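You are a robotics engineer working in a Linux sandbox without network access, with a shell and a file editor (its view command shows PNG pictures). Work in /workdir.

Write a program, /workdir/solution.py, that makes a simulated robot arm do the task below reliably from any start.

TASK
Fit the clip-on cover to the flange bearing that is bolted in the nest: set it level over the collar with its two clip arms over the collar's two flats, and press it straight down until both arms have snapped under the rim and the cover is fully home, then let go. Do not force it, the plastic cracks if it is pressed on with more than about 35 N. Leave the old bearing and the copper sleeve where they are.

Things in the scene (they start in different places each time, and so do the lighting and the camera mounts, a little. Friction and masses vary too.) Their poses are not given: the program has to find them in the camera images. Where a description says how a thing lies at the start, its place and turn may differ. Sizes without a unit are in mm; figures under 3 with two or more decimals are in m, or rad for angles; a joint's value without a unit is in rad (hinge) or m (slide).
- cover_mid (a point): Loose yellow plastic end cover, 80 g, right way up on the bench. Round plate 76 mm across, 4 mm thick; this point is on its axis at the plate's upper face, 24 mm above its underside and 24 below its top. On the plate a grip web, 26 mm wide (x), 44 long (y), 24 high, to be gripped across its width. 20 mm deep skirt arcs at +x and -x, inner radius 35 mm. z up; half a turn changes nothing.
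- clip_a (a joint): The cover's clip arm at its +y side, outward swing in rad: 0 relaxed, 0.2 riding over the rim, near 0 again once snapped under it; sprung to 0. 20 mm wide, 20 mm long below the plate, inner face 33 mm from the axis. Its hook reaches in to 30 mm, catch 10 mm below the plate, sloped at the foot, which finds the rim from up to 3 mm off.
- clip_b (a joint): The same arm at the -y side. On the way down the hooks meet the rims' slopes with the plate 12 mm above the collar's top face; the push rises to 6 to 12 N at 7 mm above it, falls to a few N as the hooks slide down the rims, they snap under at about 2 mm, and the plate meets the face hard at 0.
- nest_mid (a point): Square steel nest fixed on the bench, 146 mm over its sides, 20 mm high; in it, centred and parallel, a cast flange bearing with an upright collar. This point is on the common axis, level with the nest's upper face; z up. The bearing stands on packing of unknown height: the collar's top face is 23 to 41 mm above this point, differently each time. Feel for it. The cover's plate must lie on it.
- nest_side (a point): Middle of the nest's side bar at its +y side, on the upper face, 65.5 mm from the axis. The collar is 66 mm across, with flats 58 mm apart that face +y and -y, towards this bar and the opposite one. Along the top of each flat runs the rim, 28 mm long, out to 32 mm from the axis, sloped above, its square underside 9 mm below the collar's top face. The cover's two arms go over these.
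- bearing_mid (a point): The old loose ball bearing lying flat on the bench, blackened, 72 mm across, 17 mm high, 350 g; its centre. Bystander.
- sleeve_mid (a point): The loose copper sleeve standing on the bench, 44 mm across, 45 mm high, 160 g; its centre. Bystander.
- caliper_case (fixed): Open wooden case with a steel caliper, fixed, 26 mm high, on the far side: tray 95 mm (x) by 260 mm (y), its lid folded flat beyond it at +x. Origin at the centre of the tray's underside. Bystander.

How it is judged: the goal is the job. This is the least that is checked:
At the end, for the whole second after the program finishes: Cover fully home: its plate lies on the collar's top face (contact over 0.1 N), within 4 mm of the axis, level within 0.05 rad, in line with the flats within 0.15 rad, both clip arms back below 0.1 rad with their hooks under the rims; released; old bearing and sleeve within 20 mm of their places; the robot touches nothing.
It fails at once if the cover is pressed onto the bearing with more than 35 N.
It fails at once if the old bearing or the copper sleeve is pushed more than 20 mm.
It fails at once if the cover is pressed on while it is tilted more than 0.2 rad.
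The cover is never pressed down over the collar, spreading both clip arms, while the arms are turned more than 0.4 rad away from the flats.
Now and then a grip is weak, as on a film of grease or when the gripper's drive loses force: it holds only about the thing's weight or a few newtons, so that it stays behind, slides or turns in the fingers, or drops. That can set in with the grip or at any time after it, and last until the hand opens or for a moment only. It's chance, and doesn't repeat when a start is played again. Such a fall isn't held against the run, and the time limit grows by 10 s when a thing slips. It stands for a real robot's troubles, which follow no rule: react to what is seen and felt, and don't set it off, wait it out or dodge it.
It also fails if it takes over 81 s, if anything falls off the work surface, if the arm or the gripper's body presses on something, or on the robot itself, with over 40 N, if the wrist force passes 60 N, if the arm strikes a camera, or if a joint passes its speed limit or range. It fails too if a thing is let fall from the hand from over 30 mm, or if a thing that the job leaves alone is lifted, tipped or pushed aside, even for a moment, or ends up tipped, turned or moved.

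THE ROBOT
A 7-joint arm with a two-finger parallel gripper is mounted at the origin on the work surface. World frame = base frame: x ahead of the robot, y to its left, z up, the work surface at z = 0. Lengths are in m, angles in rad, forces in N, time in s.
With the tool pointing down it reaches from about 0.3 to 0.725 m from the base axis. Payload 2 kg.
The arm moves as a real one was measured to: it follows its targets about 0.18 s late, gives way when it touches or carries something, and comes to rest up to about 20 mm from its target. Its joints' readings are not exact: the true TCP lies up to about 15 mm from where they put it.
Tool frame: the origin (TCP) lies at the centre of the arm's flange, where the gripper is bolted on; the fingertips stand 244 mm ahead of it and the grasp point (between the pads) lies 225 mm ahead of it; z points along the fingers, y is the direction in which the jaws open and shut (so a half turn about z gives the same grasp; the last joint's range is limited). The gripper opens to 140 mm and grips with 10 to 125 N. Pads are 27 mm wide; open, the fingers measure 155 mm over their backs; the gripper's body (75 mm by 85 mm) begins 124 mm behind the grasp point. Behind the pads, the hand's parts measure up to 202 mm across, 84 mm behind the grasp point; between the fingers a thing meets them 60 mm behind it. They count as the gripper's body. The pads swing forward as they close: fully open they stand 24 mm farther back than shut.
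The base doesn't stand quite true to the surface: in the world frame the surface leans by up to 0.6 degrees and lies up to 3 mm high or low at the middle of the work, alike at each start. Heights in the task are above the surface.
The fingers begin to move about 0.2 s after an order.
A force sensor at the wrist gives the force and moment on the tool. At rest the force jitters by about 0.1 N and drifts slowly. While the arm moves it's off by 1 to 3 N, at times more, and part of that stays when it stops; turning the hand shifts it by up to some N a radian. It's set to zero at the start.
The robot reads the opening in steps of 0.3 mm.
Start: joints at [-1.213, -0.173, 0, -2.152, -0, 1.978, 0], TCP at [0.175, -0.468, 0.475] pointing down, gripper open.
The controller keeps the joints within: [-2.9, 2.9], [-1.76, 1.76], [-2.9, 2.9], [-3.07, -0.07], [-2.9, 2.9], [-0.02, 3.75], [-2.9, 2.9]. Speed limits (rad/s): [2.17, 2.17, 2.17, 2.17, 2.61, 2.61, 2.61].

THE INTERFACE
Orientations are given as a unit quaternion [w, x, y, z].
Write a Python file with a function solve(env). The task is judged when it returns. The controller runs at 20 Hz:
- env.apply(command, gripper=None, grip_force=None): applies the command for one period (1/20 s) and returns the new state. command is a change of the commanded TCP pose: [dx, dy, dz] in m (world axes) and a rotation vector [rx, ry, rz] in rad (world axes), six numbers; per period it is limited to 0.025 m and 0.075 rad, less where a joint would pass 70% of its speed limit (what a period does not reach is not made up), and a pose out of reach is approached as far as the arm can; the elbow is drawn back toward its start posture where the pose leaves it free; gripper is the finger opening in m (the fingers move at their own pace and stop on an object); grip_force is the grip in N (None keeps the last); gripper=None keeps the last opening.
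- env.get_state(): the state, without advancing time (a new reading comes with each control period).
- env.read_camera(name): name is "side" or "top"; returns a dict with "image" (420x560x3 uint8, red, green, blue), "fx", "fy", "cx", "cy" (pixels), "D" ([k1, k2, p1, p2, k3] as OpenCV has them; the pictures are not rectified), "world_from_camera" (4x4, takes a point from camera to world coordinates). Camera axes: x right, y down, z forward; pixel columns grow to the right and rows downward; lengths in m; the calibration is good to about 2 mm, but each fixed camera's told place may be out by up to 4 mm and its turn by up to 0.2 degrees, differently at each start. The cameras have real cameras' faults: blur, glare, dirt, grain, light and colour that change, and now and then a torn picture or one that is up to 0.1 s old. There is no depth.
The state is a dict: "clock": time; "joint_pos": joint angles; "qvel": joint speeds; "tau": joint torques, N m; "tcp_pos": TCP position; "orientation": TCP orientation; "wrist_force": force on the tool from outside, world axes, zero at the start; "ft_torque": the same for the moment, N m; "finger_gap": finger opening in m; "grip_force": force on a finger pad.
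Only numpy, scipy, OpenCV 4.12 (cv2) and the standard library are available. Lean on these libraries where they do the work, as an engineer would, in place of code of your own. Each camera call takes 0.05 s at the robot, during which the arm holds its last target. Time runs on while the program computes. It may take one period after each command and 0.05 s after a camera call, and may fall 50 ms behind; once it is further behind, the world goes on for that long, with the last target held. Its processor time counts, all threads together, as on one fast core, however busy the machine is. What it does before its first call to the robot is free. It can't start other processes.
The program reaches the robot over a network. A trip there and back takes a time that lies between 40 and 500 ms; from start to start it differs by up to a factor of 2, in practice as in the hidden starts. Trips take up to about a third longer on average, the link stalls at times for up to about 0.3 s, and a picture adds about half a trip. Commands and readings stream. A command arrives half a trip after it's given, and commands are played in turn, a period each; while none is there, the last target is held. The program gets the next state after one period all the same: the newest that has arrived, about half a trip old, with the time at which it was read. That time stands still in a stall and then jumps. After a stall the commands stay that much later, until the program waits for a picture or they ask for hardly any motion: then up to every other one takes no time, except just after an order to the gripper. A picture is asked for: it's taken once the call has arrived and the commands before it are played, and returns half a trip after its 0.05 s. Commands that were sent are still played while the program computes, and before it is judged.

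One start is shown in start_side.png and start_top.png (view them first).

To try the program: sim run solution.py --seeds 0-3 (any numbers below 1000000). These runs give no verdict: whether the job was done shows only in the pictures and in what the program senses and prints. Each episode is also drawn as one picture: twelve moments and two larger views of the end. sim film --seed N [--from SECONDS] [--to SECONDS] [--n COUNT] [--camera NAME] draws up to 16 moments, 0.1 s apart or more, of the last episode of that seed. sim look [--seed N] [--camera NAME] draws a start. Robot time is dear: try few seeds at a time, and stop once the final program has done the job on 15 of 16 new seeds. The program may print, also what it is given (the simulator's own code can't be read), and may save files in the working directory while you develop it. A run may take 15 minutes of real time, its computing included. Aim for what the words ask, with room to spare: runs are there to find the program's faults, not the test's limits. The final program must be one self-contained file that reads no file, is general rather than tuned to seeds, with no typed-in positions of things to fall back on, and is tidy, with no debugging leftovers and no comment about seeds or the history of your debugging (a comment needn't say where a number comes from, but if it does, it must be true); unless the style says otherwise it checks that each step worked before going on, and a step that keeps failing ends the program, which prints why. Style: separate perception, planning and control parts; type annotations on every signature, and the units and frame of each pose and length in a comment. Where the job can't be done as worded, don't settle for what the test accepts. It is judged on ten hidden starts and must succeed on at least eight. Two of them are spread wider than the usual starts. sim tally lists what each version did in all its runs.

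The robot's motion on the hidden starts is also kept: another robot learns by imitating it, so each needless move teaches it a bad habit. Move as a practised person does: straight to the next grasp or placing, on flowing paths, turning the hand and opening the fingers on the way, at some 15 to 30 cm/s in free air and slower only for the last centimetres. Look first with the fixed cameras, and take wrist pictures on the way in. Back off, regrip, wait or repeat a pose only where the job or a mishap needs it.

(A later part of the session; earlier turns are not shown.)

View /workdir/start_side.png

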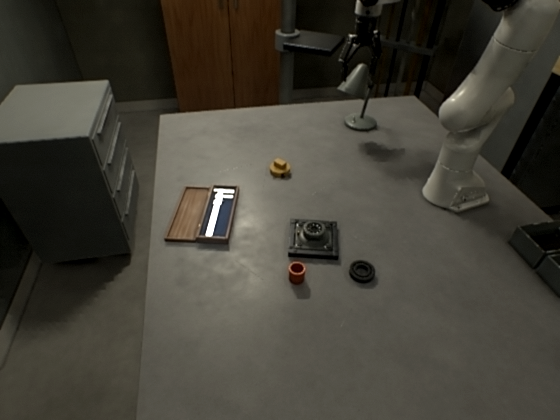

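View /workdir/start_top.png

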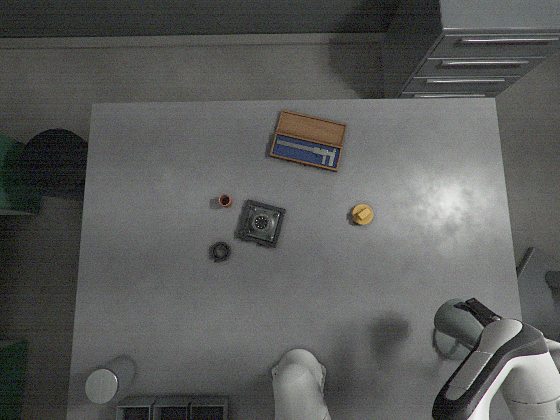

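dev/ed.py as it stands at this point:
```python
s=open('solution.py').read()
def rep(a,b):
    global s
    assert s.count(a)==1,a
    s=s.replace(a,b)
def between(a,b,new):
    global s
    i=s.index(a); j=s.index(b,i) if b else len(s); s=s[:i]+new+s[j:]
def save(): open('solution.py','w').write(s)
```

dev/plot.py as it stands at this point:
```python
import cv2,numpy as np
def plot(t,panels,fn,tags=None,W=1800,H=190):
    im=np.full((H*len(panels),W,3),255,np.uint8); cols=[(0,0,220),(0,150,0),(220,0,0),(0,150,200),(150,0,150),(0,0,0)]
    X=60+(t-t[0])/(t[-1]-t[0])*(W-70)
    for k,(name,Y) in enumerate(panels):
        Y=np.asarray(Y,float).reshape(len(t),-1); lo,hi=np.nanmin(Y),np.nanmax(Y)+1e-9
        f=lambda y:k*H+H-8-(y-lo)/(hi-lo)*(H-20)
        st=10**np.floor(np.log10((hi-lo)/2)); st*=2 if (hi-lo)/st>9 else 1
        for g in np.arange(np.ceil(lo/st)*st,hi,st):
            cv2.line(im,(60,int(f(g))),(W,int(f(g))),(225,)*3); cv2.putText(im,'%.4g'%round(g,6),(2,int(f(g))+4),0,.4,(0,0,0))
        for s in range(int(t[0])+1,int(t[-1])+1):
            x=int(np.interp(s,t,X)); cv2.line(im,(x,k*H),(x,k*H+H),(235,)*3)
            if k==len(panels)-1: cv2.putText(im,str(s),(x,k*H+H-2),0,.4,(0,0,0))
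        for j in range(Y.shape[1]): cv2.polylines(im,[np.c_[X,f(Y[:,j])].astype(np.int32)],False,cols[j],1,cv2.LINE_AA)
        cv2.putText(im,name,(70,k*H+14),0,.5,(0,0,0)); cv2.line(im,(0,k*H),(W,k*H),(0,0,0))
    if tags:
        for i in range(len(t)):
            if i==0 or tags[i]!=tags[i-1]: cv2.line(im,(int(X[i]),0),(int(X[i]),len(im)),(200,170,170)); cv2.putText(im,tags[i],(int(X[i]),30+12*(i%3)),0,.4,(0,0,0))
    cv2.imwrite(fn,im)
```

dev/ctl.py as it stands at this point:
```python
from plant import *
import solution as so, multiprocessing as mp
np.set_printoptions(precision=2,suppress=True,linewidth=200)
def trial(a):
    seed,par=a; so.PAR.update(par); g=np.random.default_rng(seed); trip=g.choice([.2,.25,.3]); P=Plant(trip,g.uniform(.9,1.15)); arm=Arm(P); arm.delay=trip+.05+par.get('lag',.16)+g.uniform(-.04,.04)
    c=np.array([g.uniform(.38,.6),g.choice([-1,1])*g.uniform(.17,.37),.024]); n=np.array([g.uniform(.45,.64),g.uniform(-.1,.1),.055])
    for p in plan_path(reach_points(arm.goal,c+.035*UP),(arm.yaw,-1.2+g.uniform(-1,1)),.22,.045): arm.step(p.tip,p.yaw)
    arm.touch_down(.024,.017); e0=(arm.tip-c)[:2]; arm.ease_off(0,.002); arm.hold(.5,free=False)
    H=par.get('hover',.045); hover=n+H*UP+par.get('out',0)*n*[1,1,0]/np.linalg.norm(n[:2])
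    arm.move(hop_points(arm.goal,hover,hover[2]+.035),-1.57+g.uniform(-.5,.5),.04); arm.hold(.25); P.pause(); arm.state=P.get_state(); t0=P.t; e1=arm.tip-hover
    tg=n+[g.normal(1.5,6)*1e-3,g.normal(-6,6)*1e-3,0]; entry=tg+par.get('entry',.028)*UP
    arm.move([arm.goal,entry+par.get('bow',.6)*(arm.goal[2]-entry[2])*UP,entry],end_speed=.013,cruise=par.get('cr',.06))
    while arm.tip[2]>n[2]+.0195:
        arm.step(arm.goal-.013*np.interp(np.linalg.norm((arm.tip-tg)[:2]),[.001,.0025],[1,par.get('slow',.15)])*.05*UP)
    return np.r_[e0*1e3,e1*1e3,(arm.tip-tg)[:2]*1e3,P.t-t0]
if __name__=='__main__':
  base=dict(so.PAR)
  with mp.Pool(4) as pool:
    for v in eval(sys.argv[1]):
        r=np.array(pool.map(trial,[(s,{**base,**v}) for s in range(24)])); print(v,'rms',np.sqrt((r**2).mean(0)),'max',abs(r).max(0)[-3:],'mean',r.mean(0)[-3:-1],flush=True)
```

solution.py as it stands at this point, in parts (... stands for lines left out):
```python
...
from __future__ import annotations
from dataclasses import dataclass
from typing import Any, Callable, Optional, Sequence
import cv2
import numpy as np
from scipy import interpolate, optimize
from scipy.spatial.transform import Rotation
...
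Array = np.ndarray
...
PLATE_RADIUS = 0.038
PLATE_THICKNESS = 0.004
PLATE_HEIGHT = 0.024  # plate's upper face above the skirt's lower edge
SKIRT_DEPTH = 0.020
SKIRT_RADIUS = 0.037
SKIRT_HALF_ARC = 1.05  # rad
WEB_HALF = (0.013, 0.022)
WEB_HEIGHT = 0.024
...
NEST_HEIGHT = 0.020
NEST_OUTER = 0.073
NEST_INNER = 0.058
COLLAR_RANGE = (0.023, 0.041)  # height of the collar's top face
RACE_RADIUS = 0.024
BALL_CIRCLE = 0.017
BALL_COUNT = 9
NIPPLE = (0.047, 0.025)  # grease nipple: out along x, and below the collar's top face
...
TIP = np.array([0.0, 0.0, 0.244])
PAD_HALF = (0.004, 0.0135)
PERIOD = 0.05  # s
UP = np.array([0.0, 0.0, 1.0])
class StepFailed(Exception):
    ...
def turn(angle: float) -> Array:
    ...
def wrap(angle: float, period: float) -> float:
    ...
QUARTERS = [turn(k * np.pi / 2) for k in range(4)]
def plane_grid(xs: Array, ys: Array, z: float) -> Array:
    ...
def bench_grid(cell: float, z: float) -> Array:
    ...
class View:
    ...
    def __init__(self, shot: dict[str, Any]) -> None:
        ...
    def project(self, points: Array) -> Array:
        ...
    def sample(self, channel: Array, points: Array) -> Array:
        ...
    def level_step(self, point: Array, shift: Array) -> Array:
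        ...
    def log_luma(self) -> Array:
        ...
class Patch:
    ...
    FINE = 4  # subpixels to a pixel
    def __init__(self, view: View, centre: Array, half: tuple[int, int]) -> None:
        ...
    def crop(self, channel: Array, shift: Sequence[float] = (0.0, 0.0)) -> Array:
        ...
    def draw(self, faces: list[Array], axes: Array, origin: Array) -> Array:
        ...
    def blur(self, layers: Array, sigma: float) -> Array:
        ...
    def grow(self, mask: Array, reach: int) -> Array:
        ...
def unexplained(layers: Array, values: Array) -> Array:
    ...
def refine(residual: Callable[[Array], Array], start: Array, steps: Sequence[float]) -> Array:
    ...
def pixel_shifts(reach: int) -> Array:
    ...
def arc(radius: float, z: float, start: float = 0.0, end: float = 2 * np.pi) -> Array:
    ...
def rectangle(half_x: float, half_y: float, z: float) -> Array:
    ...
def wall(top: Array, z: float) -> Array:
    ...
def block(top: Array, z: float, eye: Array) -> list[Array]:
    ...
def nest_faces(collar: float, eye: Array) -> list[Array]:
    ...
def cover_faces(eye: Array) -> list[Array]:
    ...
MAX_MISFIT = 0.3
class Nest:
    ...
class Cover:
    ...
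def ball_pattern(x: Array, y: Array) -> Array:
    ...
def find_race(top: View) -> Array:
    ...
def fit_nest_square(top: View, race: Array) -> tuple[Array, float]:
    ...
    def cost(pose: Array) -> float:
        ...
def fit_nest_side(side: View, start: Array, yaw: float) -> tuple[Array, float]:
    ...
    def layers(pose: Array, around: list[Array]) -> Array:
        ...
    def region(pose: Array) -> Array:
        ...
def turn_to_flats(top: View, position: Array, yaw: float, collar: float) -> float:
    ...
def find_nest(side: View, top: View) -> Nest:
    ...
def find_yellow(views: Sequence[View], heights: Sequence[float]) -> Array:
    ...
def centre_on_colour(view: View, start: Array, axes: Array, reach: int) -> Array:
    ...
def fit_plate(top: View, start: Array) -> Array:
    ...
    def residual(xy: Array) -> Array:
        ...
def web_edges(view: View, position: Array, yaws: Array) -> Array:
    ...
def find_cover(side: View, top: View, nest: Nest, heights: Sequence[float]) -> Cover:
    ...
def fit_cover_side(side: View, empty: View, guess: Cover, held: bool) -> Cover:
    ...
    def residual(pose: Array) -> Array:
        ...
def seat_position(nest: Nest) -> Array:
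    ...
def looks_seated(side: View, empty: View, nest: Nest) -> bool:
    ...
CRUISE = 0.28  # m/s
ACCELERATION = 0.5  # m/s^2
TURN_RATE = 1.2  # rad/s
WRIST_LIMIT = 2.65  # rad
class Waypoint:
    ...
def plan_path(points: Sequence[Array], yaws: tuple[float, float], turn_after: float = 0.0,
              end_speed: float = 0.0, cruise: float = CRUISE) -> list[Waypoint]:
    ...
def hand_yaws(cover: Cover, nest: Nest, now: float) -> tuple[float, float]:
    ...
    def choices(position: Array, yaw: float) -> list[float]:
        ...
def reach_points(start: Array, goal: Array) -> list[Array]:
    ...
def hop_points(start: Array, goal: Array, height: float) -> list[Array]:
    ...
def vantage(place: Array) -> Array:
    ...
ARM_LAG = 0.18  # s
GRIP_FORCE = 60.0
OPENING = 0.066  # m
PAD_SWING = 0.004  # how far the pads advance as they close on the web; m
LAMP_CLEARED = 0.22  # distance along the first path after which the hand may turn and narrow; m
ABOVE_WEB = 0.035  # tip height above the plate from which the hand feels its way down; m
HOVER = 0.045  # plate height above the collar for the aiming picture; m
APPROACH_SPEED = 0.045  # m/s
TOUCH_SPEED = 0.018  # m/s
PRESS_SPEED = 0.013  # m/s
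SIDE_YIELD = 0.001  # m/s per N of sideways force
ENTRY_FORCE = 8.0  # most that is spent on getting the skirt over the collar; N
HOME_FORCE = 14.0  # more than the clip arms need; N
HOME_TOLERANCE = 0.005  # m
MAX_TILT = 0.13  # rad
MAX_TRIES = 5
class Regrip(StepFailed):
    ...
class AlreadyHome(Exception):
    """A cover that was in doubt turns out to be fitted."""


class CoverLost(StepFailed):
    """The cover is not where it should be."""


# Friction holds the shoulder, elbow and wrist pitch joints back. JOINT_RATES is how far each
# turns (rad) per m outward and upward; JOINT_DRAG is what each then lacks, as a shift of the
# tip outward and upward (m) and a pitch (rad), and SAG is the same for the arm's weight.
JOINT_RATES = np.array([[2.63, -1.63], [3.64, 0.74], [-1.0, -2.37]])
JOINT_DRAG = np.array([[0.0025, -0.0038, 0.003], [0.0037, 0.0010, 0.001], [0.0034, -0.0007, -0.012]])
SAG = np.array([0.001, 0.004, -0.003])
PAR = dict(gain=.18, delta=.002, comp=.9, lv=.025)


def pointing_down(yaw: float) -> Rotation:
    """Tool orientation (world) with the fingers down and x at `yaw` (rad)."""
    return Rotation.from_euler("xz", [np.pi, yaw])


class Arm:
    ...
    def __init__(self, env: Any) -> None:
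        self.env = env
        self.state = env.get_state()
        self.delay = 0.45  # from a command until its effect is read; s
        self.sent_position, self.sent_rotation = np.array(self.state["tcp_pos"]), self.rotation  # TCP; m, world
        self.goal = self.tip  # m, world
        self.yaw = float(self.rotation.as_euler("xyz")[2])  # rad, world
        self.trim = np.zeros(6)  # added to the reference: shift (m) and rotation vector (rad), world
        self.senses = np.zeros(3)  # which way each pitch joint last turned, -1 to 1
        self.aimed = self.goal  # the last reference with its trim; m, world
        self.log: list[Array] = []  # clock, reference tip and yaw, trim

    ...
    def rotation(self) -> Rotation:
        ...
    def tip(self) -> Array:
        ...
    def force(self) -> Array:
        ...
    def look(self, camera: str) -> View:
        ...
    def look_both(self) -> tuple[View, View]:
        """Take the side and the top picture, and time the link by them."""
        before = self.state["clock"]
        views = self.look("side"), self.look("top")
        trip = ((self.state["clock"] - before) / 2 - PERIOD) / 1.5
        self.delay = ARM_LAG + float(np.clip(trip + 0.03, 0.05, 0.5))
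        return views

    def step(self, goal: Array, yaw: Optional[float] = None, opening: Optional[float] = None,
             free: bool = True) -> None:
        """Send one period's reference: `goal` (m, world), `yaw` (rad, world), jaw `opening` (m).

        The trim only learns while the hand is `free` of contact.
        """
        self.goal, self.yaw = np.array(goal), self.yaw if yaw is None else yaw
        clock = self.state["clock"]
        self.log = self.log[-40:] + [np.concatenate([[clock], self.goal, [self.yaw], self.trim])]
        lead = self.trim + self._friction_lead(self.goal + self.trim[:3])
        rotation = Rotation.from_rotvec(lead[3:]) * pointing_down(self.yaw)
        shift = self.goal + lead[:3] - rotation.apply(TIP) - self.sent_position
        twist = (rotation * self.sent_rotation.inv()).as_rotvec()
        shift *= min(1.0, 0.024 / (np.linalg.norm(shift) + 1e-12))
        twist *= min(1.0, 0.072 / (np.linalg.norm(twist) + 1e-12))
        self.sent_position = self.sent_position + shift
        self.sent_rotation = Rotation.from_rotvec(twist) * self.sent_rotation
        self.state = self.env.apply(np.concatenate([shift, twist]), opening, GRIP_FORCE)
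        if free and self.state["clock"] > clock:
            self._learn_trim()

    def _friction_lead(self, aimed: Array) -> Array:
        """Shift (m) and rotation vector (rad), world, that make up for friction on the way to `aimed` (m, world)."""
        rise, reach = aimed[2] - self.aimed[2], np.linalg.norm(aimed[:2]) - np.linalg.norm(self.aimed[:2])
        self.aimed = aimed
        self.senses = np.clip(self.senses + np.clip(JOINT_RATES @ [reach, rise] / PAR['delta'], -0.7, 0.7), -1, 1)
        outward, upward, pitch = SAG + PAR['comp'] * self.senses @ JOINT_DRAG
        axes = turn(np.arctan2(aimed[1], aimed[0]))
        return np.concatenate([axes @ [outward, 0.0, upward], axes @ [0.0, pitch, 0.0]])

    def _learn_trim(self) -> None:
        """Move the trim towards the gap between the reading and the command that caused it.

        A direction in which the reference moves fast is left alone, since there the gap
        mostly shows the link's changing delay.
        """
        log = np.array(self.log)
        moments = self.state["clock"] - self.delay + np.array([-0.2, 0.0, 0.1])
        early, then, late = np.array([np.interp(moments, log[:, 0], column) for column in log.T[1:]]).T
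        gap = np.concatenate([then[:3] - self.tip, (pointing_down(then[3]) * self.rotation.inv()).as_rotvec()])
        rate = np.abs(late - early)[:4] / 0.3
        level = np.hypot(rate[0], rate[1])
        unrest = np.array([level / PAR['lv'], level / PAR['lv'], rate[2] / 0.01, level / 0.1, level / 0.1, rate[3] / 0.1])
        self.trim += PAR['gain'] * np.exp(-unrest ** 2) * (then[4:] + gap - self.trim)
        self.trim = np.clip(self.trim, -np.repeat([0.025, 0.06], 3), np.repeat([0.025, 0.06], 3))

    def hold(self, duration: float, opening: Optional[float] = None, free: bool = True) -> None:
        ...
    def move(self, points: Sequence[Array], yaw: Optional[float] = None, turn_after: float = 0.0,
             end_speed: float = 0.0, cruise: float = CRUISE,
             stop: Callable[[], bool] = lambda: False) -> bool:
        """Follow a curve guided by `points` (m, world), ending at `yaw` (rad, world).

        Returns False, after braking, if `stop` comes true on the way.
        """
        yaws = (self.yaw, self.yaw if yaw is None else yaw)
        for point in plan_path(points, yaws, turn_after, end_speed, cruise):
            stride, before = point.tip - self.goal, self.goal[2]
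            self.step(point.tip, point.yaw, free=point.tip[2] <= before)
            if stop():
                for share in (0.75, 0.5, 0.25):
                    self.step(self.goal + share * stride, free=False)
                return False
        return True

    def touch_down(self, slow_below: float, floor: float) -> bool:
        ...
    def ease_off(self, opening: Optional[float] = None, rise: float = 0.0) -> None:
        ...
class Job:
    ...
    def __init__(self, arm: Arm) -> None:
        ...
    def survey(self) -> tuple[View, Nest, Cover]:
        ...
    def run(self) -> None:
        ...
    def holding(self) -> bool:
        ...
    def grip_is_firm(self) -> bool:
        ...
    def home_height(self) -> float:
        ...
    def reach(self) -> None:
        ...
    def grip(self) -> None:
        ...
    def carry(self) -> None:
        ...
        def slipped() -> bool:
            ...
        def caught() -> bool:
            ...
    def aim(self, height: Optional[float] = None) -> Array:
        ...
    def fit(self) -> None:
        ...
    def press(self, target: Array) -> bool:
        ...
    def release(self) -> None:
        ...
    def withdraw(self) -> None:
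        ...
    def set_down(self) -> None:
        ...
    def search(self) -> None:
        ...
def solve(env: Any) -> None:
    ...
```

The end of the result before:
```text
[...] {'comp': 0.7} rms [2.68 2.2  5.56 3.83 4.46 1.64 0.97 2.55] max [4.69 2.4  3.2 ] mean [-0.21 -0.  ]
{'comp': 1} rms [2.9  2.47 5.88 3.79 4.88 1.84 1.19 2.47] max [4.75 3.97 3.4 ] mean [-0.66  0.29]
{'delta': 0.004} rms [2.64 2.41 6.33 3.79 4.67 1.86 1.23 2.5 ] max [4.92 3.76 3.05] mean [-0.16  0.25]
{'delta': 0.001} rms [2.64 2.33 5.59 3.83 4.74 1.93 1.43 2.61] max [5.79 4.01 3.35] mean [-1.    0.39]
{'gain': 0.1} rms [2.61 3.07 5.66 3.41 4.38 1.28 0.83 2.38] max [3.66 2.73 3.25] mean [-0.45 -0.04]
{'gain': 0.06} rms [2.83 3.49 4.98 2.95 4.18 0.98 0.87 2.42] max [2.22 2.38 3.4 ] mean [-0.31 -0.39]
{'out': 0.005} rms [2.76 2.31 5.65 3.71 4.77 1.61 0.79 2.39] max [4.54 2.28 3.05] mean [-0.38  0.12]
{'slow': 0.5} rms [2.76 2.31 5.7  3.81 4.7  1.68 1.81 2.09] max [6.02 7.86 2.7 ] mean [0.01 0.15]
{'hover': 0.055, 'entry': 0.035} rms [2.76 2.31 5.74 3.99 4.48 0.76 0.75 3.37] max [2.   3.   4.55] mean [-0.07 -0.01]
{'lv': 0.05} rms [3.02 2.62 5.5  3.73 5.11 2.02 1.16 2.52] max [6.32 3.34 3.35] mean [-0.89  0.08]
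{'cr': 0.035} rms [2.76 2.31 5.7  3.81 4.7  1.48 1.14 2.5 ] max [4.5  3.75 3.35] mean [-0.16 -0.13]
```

```bash
cd /workdir; python3 - <<'E'
import sys; sys.path.insert(0,'dev')
from ed import *
rep("        unrest = np.array([level / PAR['lv'], level / PAR['lv'], rate[2] / 0.01, level / 0.1, level / 0.1, rate[3] / 0.1])\n",
"        level = np.hypot(level / PAR['lv'], rate[2] / PAR['vv'])\n        unrest = np.array([level, level, rate[2] / PAR['zv'], level, level, rate[3] / 0.1])\n")
rep("lv=.025)","lv=.025, vv=.06, zv=.01, back=.3, rg=1)")
rep("np.array([-0.2, 0.0, 0.1])","np.array([-PAR['back'], 0.0, 0.1])")
rep("[:4] / 0.3","[:4] / (0.1 + PAR['back'])")
rep("self.trim += PAR['gain'] *","self.trim += PAR['gain'] * np.array([1,1,PAR.get('zg',1),PAR['rg'],PAR['rg'],1]) *")
save()
E
OPENBLAS_NUM_THREADS=1 python3 dev/ctl.py "[dict(comp=0),{},dict(gain=0),dict(gain=.1),dict(gain=.1,comp=0),dict(gain=.1,rg=0),dict(gain=.1,zg=0),dict(gain=.1,zg=0,rg=0),dict(gain=.18,zg=0,rg=0),dict(gain=.1,zg=0,rg=0,lv=.012),dict(gain=.1,zg=0,rg=0,comp=0),dict(gain=.1,zg=0,rg=0,cr=.03,bow=.4)]"
```

```text
{'comp': 0} rms [1.81 1.81 5.15 3.93 4.84 0.95 1.24 2.56] max [2.19 4.89 3.65] mean [0.23 0.15]
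{} rms [1.98 2.69 6.09 3.77 4.52 1.58 1.27 2.55] max [4.26 3.57 3.35] mean [-0.44  0.23]
{'gain': 0} rms [4.65 6.39 2.2  4.61 3.94 1.38 4.29 4.94] max [3.92 8.58 8.  ] mean [-0.13  2.61]
{'gain': 0.1} rms [2.59 3.37 5.35 3.16 4.24 1.18 0.73 2.43] max [3.09 1.72 3.45] mean [-0.47 -0.12]
{'gain': 0.1, 'comp': 0} rms [2.4  2.45 4.47 3.33 4.55 0.69 1.3  2.68] max [2.17 4.85 3.8 ] mean [0.33 0.04]
{'gain': 0.1, 'rg': 0} rms [2.26 3.03 5.11 3.04 4.23 1.97 0.94 2.46] max [5.64 2.57 4.  ] mean [-0.79  0.17]
{'gain': 0.1, 'zg': 0} rms [2.58 3.36 5.36 3.17 3.94 1.36 1.1  2.48] max [5.03 2.52 4.3 ] mean [-0.31 -0.18]
{'gain': 0.1, 'zg': 0, 'rg': 0} rms [2.24 2.96 5.11 3.08 3.98 1.35 0.91 2.73] max [4.35 2.53 5.  ] mean [ 0.28 -0.09]
{'gain': 0.18, 'zg': 0, 'rg': 0} rms [1.73 2.21 5.73 3.36 3.98 1.5  1.13 2.64] max [6.   4.26 5.25] mean [-0.22  0.03]
{'gain': 0.1, 'zg': 0, 'rg': 0, 'lv': 0.012} rms [2.24 2.96 5.11 3.08 3.98 1.58 0.89 2.86] max [4.42 2.06 5.1 ] mean [ 0.06 -0.16]
{'gain': 0.1, 'zg': 0, 'rg': 0, 'comp': 0} rms [2.61 1.99 4.5  2.75 4.26 1.16 0.61 3.35] max [2.47 1.44 5.5 ] mean [0.16 0.03]
{'gain': 0.1, 'zg': 0, 'rg': 0, 'cr': 0.03, 'bow': 0.4} rms [2.24 2.96 5.11 3.08 3.98 1.84 1.27 2.89] max [6.16 5.02 5.65] mean [-0.1   0.27]
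```

```bash
cd /workdir; cat > dev/ctl2.py <<'E'
from ctl import *
from plot import plot
H=[]; st=Arm.step
def step(s,*a,**k):
    st(s,*a,**k); l=np.array(s.log); g=np.array([np.interp(s.state['clock']-s.delay,l[:,0],l[:,i]) for i in (1,2,3)]); H.append(np.r_[s.state['clock'],s.tip-g,s.trim,s.senses,s.goal[2]])
Arm.step=step; pan=[]
for seed in (1,2):
    H.clear(); print(trial((seed,dict(gain=.1)))); h=np.array(H); h=h[-190:]; pan+=[('err',h[:,1:4].clip(-.012,.012)*1e3),('trim',h[:,4:7]*1e3),('s,z',np.c_[h[:,10:13],h[:,13].clip(0,.15)*10])]
plot(np.arange(190)*.05,pan,'/tmp/f.png')
E
python3 dev/ctl2.py
```

View /tmp/f.png

```text
[ 1.87  0.21 -7.02  1.19 -1.55 -0.15 -0.22  2.25]
[ 0.06  0.74  0.87  0.97 -5.81 -1.4  -1.72  2.35]
```

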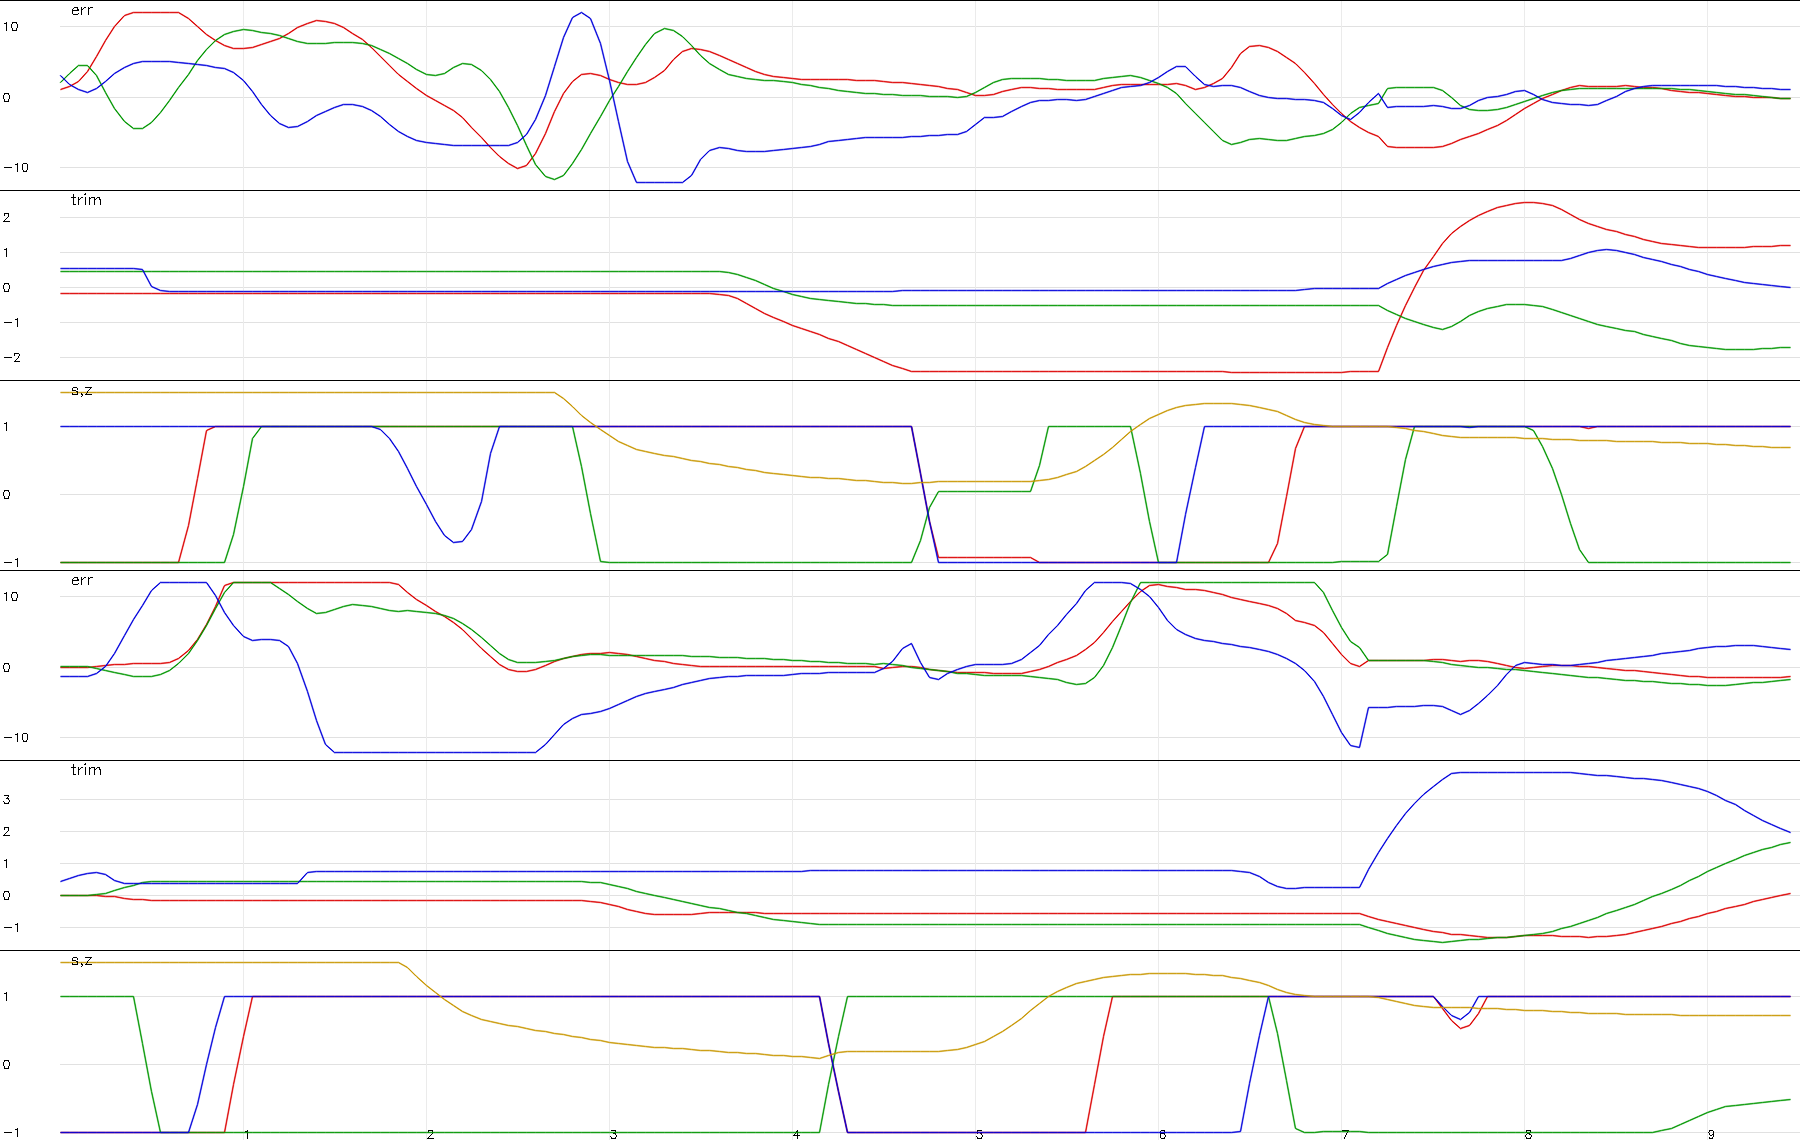

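```bash
cd /workdir; python3 - <<'E'
import sys; sys.path.insert(0,'dev')
from ed import *
rep("        self.trim += PAR['gain']","        sinking = np.clip((early[2] - late[2]) / (0.1 + PAR['back']) / PAR.get('sink', .005), 0, 1)\n        self.trim += sinking * PAR['gain']")
rep("        clock = self.state[\"clock\"]\n        self.log","        clock = self.state[\"clock\"]\n        if len(self.log) and PAR.get('forget', 1): self.trim *= np.exp(-np.linalg.norm(self.goal[:2] - self.log[-1][1:3]) / 0.1)\n        self.log")
save()
E
OPENBLAS_NUM_THREADS=1 python3 dev/ctl.py "[dict(slow=.4,zg=0,**d) for d in [dict(comp=0),{},dict(gain=.1),dict(gain=.1,rg=0),dict(gain=.1,comp=1),dict(gain=.1,comp=.8),dict(gain=.1,entry=.033),dict(gain=.1,hover=.05,entry=.034),dict(gain=.14,hover=.05,entry=.034),dict(gain=.14,hover=.05,entry=.034,out=.005),dict(gain=.14,hover=.05,entry=.034,out=.005,comp=0),dict(gain=.14,hover=.05,entry=.034,out=.005,delta=.004),dict(gain=.14,hover=.05,entry=.034,out=.005,lv=.012),dict(gain=.14,hover=.05,entry=.034,out=.005,bow=.3)]]"
```

```text
{'slow': 0.4, 'zg': 0, 'comp': 0} rms [1.61 1.67 3.64 3.11 3.95 0.63 1.44 2.51] max [1.36 6.7  2.95] mean [0.15 0.29]
{'slow': 0.4, 'zg': 0} rms [1.77 2.2  2.28 4.17 3.95 1.08 1.16 2.17] max [3.66 3.75 3.2 ] mean [-0.02  0.14]
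{'slow': 0.4, 'zg': 0, 'gain': 0.1} rms [2.45 3.04 2.27 4.24 3.94 0.79 1.32 2.2 ] max [2.02 4.35 3.25] mean [0.12 0.28]
{'slow': 0.4, 'zg': 0, 'gain': 0.1, 'rg': 0} rms [2.16 2.74 2.27 4.21 3.94 0.79 1.32 2.16] max [2.03 4.15 3.05] mean [0.03 0.4 ]
{'slow': 0.4, 'zg': 0, 'gain': 0.1, 'comp': 1} rms [2.53 3.17 2.46 4.31 4.12 0.75 1.33 2.14] max [1.86 4.44 3.2 ] mean [0.01 0.18]
{'slow': 0.4, 'zg': 0, 'gain': 0.1, 'comp': 0.8} rms [2.41 2.92 2.16 4.16 3.8  0.83 1.22 2.27] max [2.23 3.99 3.4 ] mean [0.21 0.24]
{'slow': 0.4, 'zg': 0, 'gain': 0.1, 'entry': 0.033} rms [2.45 3.04 2.27 4.24 3.94 0.84 1.07 2.58] max [1.87 4.26 3.6 ] mean [-0.39  0.2 ]
{'slow': 0.4, 'zg': 0, 'gain': 0.1, 'hover': 0.05, 'entry': 0.034} rms [2.45 3.04 2.25 4.2  3.91 0.77 1.21 2.7 ] max [1.77 5.1  3.7 ] mean [-0.29  0.36]
{'slow': 0.4, 'zg': 0, 'gain': 0.14, 'hover': 0.05, 'entry': 0.034} rms [1.98 2.5  2.26 4.16 3.91 1.04 1.11 2.7 ] max [3.73 4.61 3.9 ] mean [0.06 0.22]
{'slow': 0.4, 'zg': 0, 'gain': 0.14, 'hover': 0.05, 'entry': 0.034, 'out': 0.005} rms [1.98 2.5  2.29 4.27 3.97 0.85 0.62 2.71] max [2.   1.38 4.25] mean [-0.28  0.18]
{'slow': 0.4, 'zg': 0, 'gain': 0.14, 'hover': 0.05, 'entry': 0.034, 'out': 0.005, 'comp': 0} rms [1.85 1.88 3.65 3.29 4.06 0.8  1.05 3.03] max [1.63 4.02 3.7 ] mean [-0.06  0.16]
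{'slow': 0.4, 'zg': 0, 'gain': 0.14, 'hover': 0.05, 'entry': 0.034, 'out': 0.005, 'delta': 0.004} rms [2.04 2.54 2.73 4.31 3.97 0.98 0.51 2.68] max [2.21 1.08 4.25] mean [0.2  0.04]
{'slow': 0.4, 'zg': 0, 'gain': 0.14, 'hover': 0.05, 'entry': 0.034, 'out': 0.005, 'lv': 0.012} rms [1.98 2.5  2.29 4.27 3.97 1.47 0.66 2.74] max [6.1  1.22 4.35] mean [-0.34  0.14]
{'slow': 0.4, 'zg': 0, 'gain': 0.14, 'hover': 0.05, 'entry': 0.034, 'out': 0.005, 'bow': 0.3} rms [1.98 2.5  2.29 4.27 3.97 1.07 0.68 2.73] max [3.85 1.45 4.25] mean [0.06 0.13]
```

```bash
cd /workdir; sed -i 's/range(24)/range(60)/; s/abs(r).max(0)\[-3:\]/np.percentile(abs(r),93,axis=0)[-3:]/' dev/ctl.py; OPENBLAS_NUM_THREADS=1 python3 dev/ctl.py "[dict(slow=.35,zg=0,hover=.05,entry=.033,**d) for d in [dict(comp=0),dict(comp=0,gain=.12),dict(comp=0,gain=.12,out=.005),dict(comp=0,gain=.18,out=.005),dict(comp=0,gain=.18,rg=0),dict(comp=0,gain=.18,cr=.035),dict(comp=.5,gain=.14,out=.005),dict(comp=.9,gain=.12,out=.005),dict(comp=.9,gain=.12,out=.005,rg=0),dict(comp=.9,gain=.12,out=.005,cr=.035),dict(comp=.9,gain=.12,cr=.035)]]"
```

```text
{'slow': 0.35, 'zg': 0, 'hover': 0.05, 'entry': 0.033, 'comp': 0} rms [1.26 1.26 3.87 3.08 3.71 0.9  1.11 2.97] max [1.78 1.75 3.44] mean [0.33 0.18]
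{'slow': 0.35, 'zg': 0, 'hover': 0.05, 'entry': 0.033, 'comp': 0, 'gain': 0.12} rms [1.57 1.44 3.88 3.08 3.71 0.74 1.05 3.08] max [1.42 1.51 3.64] mean [0.15 0.16]
{'slow': 0.35, 'zg': 0, 'hover': 0.05, 'entry': 0.033, 'comp': 0, 'gain': 0.12, 'out': 0.005} rms [1.57 1.44 3.98 3.14 3.8  0.69 1.01 3.01] max [1.4  1.87 3.68] mean [-0.08  0.1 ]
{'slow': 0.35, 'zg': 0, 'hover': 0.05, 'entry': 0.033, 'comp': 0, 'gain': 0.18, 'out': 0.005} rms [1.26 1.26 3.97 3.14 3.79 0.77 1.02 2.91] max [1.61 1.96 3.48] mean [0.04 0.08]
{'slow': 0.35, 'zg': 0, 'hover': 0.05, 'entry': 0.033, 'comp': 0, 'gain': 0.18, 'rg': 0} rms [1.69 1.24 3.83 3.09 3.76 1.08 0.93 3.13] max [1.76 1.19 3.69] mean [0.49 0.21]
{'slow': 0.35, 'zg': 0, 'hover': 0.05, 'entry': 0.033, 'comp': 0, 'gain': 0.18, 'cr': 0.035} rms [1.26 1.26 3.87 3.08 3.71 1.04 1.   3.1 ] max [1.91 1.64 3.59] mean [0.41 0.18]
{'slow': 0.35, 'zg': 0, 'hover': 0.05, 'entry': 0.033, 'comp': 0.5, 'gain': 0.14, 'out': 0.005} rms [1.48 1.51 2.74 3.4  3.31 0.87 0.87 2.74] max [1.66 1.84 3.45] mean [0.05 0.13]
{'slow': 0.35, 'zg': 0, 'hover': 0.05, 'entry': 0.033, 'comp': 0.9, 'gain': 0.12, 'out': 0.005} rms [1.84 1.9  1.98 3.7  3.76 0.97 0.79 2.66] max [1.19 1.55 3.67] mean [-0.2   0.16]
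{'slow': 0.35, 'zg': 0, 'hover': 0.05, 'entry': 0.033, 'comp': 0.9, 'gain': 0.12, 'out': 0.005, 'rg': 0} rms [1.52 1.75 1.98 3.69 3.76 1.17 0.77 2.64] max [1.76 1.77 3.45] mean [-0.28  0.11]
{'slow': 0.35, 'zg': 0, 'hover': 0.05, 'entry': 0.033, 'comp': 0.9, 'gain': 0.12, 'out': 0.005, 'cr': 0.035} rms [1.84 1.9  1.98 3.7  3.76 0.78 0.7  2.77] max [1.52 1.35 3.79] mean [-0.08  0.04]
{'slow': 0.35, 'zg': 0, 'hover': 0.05, 'entry': 0.033, 'comp': 0.9, 'gain': 0.12, 'cr': 0.035} rms [1.84 1.9  1.98 3.68 3.7  0.87 0.75 2.74] max [1.37 1.17 3.57] mean [-0.34  0.1 ]
```

```bash
cd /workdir; python3 - <<'E'
import sys; sys.path.insert(0,'dev')
from ed import *
between("# Friction holds the shoulder","def pointing_down","")
between("        self.senses = np.zeros","        self.log: list","")
between("    def step(self, goal","    def hold(",'''    def step(self, goal: Array, yaw: Optional[float] = None, opening: Optional[float] = None,
             free: bool = True) -> None:
        """Send one period's reference: `goal` (m, world), `yaw` (rad, world), jaw `opening` (m).

        The trim learns only while the hand is `free` of contact, and fades as it travels.
        """
        self.trim *= np.exp(-np.linalg.norm((goal - self.goal)[:2]) / 0.1)
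        self.goal, self.yaw = np.array(goal), self.yaw if yaw is None else yaw
        clock = self.state["clock"]
        self.log = self.log[-40:] + [np.concatenate([[clock], self.goal, [self.yaw], self.trim])]
        rotation = Rotation.from_rotvec(self.trim[3:]) * pointing_down(self.yaw)
        shift = self.goal + self.trim[:3] - rotation.apply(TIP) - self.sent_position
        twist = (rotation * self.sent_rotation.inv()).as_rotvec()
        shift *= min(1.0, 0.024 / (np.linalg.norm(shift) + 1e-12))
        twist *= min(1.0, 0.072 / (np.linalg.norm(twist) + 1e-12))
        self.sent_position = self.sent_position + shift
        self.sent_rotation = Rotation.from_rotvec(twist) * self.sent_rotation
        self.state = self.env.apply(np.concatenate([shift, twist]), opening, GRIP_FORCE)
        if free and self.state["clock"] > clock:
            self._learn_trim()

    def _learn_trim(self) -> None:
        """Move the trim towards the gap between the reading and the command that caused it.

        Only a slow descent counts: at rest the joints stick wherever they stopped, and in
        fast motion the gap mostly shows the link's changing delay. Height is left to touch.
        """
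        log = np.array(self.log)
        moments = self.state["clock"] - self.delay + np.array([-0.3, 0.0, 0.1])
        early, then, late = np.array([np.interp(moments, log[:, 0], column) for column in log.T[1:]]).T
        rate = (late - early)[:4] / (moments[2] - moments[0])
        trust = np.clip(-rate[2] / 0.005, 0, 1) * np.exp(-np.sum((rate / [0.025, 0.025, 0.06, 0.15]) ** 2))
        gap = np.concatenate([(then[:3] - self.tip) * [1, 1, 0],
                              (pointing_down(then[3]) * self.rotation.inv()).as_rotvec()])
        limit = np.repeat([0.025, 0.06], 3)
        self.trim = np.clip(self.trim + 0.14 * trust * (then[4:] + gap - self.trim), -limit, limit)

''')
rep('''            stride, before = point.tip - self.goal, self.goal[2]
            self.step(point.tip, point.yaw, free=point.tip[2] <= before)''','''            stride = point.tip - self.goal
            self.step(point.tip, point.yaw)''')
save()
E
cat > dev/ev.py <<'E'
import sys; sys.path.insert(0,'.')
from solution import *
import solution as so, pickle,glob,multiprocessing as mp,builtins
np.set_printoptions(precision=1,suppress=True,linewidth=200)
def one(f):
    L,I,N=pickle.load(open(f,'rb')); ends=[n for n in N if n[0]=='end']
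    if not ends or abs(ends[-1][3]['tip'][2]-ends[-1][3]['home'])>.006: return []
    e=ends[-1][3]; empty=View(I[0][1]); nest=find_nest(empty,View(I[1][1])); out=[]
    fin=fit_cover_side(View(I[-1][1]),empty,Cover(seat_position(nest),nest.yaw),False); so_=(fin.position-seat_position(nest))[:2]
    H=[n for n in N if n[0]=='hover']
    for n in H:
        d=n[3]
        if not np.allclose(d['grasp'],H[-1][3]['grasp']): continue
        z=d['tip'][2]-d['grasp'][2]+PLATE_HEIGHT; g=np.append((d['tip']+nest.side_position-nest.position)[:2],z)
        c=fit_cover_side(View(I[n[1]][1]),empty,Cover(g,nest.yaw),True); tg=d['tip']+nest.side_position-c.position
        out.append((f[5:-4],np.r_[(tg-e['tip'])[:2]*1e3,so_*1e3,(e['tip'][2]-d['grasp'][2]-nest.collar)*1e3,(d['grasp']-nest.position)[:2]*1e3,c.tilt*100,c.misfit*100,c.grip*1e3,d['grasp'][2]*1e3,(tg-nest.position)[:2]*1e3]))
    return out
if __name__=='__main__':
    R=sum(mp.Pool(4).map(one,sorted(glob.glob('data/r[a-z]_*.pkl'))),[])
    print('aim err xy | seated xy | z err | pick-nest xy | tilt misfit grip | graspz | tg-nest')
    if len(sys.argv)<2:
        for n,r in R: print(n,r)
    A=np.array([r for n,r in R]); print('mean',A.mean(0)); print('std',A.std(0))
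    X=np.c_[np.ones(len(A)),A[:,5:7]/100]
    for k in (0,1,3,4,10): c=np.linalg.lstsq(X,A[:,k],rcond=None)[0]; print(k,c.round(2).tolist(),round((A[:,k]-X@c).std(),2))
E
OPENBLAS_NUM_THREADS=1 python3 dev/ev.py
```

```text
aim err xy | seated xy | z err | pick-nest xy | tilt misfit grip | graspz | tg-nest
ra_15cf76 [   0.5   -1.3    0.3    0.5   -0.   -70.2 -291.6    6.     7.2   14.6   19.8   -1.2   -8.6]
ra_36057e [  2.    2.3   1.    0.8  -2.7  88.9 312.6   2.6   7.4   3.   22.6   1.9  -0.6]
rb_023bba [ -0.3   2.8   2.5   1.1  -2.9  14.8 369.4  -4.7   5.8   1.4  23.5  -4.7  -6.8]
rb_0fcd5f [  1.8  -1.9  -0.8  -0.4  -1.6 -67.3 343.2  11.7   7.7  22.8  21.5   2.7  -9.2]
rb_0fcd5f [  2.    1.1  -0.8  -0.4  -1.6 -67.3 343.2   8.1   6.8  23.4  21.5   2.9  -6.2]
rb_116262 [  0.2  -0.8   0.2   0.1  -1.7  81.8 213.    6.6   4.7  -3.9  22.    1.   -7.6]
rb_1f4825 [  1.2  -2.5   0.2   0.3   2.  -81.7 242.2   1.7   2.7   5.9  22.    5.7 -13.1]
rb_3c3d2d [  -2.    -8.2    1.4   -1.9   -0.8 -123.9 -202.     6.5    6.1   14.5   18.8  -12.1   -7.9]
rb_3c3d2d [  -5.3   -4.9    1.4   -1.9   -0.8 -123.9 -202.     6.7    7.6   20.    18.8  -15.5   -4.6]
rb_3c3d2d [  -2.9   -4.9    1.4   -1.9   -0.8 -123.9 -202.     4.6    6.1   16.    18.8  -13.1   -4.6]
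rb_42a22c [  0.1  -1.6   0.1   1.   -1.8  29.1 279.1   2.5  16.4  24.5  22.9   6.7  -4.2]
rb_7ecaff [  -1.7   -3.6    3.8   -0.2    1.8 -106.   220.3    1.8    2.7  -21.3   20.9    0.8  -10.9]
rb_82967c [   0.9   -1.4    0.4    2.5   -2.4 -155.2  358.9    2.5   13.4   -9.6   21.     1.3   -7.9]
rb_8caaa9 [  -0.2   -1.1    2.7    1.3    0.2 -196.9  379.1    6.5    5.5   -5.2   20.9    1.7  -17. ]
rb_dccbe3 [  -0.3   -0.     1.7    0.1   -2.2   28.1 -330.2   -0.8    4.2   21.    20.3   11.     1.5]
rb_f7e3c9 [  1.    1.7   0.8   2.8  -2.3 -12.9 307.7   0.4   5.5   6.1  21.5   4.   -1.2]
rb_fa18ae [   1.8   -5.2    0.5   -0.2   -0.3 -199.7  184.8    7.8    3.4   21.1   20.4    3.1  -14.4]
rb_fa18ae [   0.2    0.6    0.5   -0.2   -0.3 -199.7  184.8   10.1    4.8    6.4   20.4    1.5   -8.6]
mean [ -0.1  -1.6   1.    0.2  -1.  -71.4 139.5   4.5   6.6   8.9  21.   -0.1  -7.3]
std [  1.8   2.8   1.2   1.3   1.4  89.8 247.4   4.    3.3  12.7   1.3   6.8   4.6]
0 [-0.38, 0.38, 0.43] 1.45
1 [-1.25, 1.52, 0.53] 2.05
3 [-0.03, 0.27, 0.3] 1.01
4 [-1.52, -0.81, -0.06] 1.15
10 [21.01, 0.8, 0.39] 0.44
```

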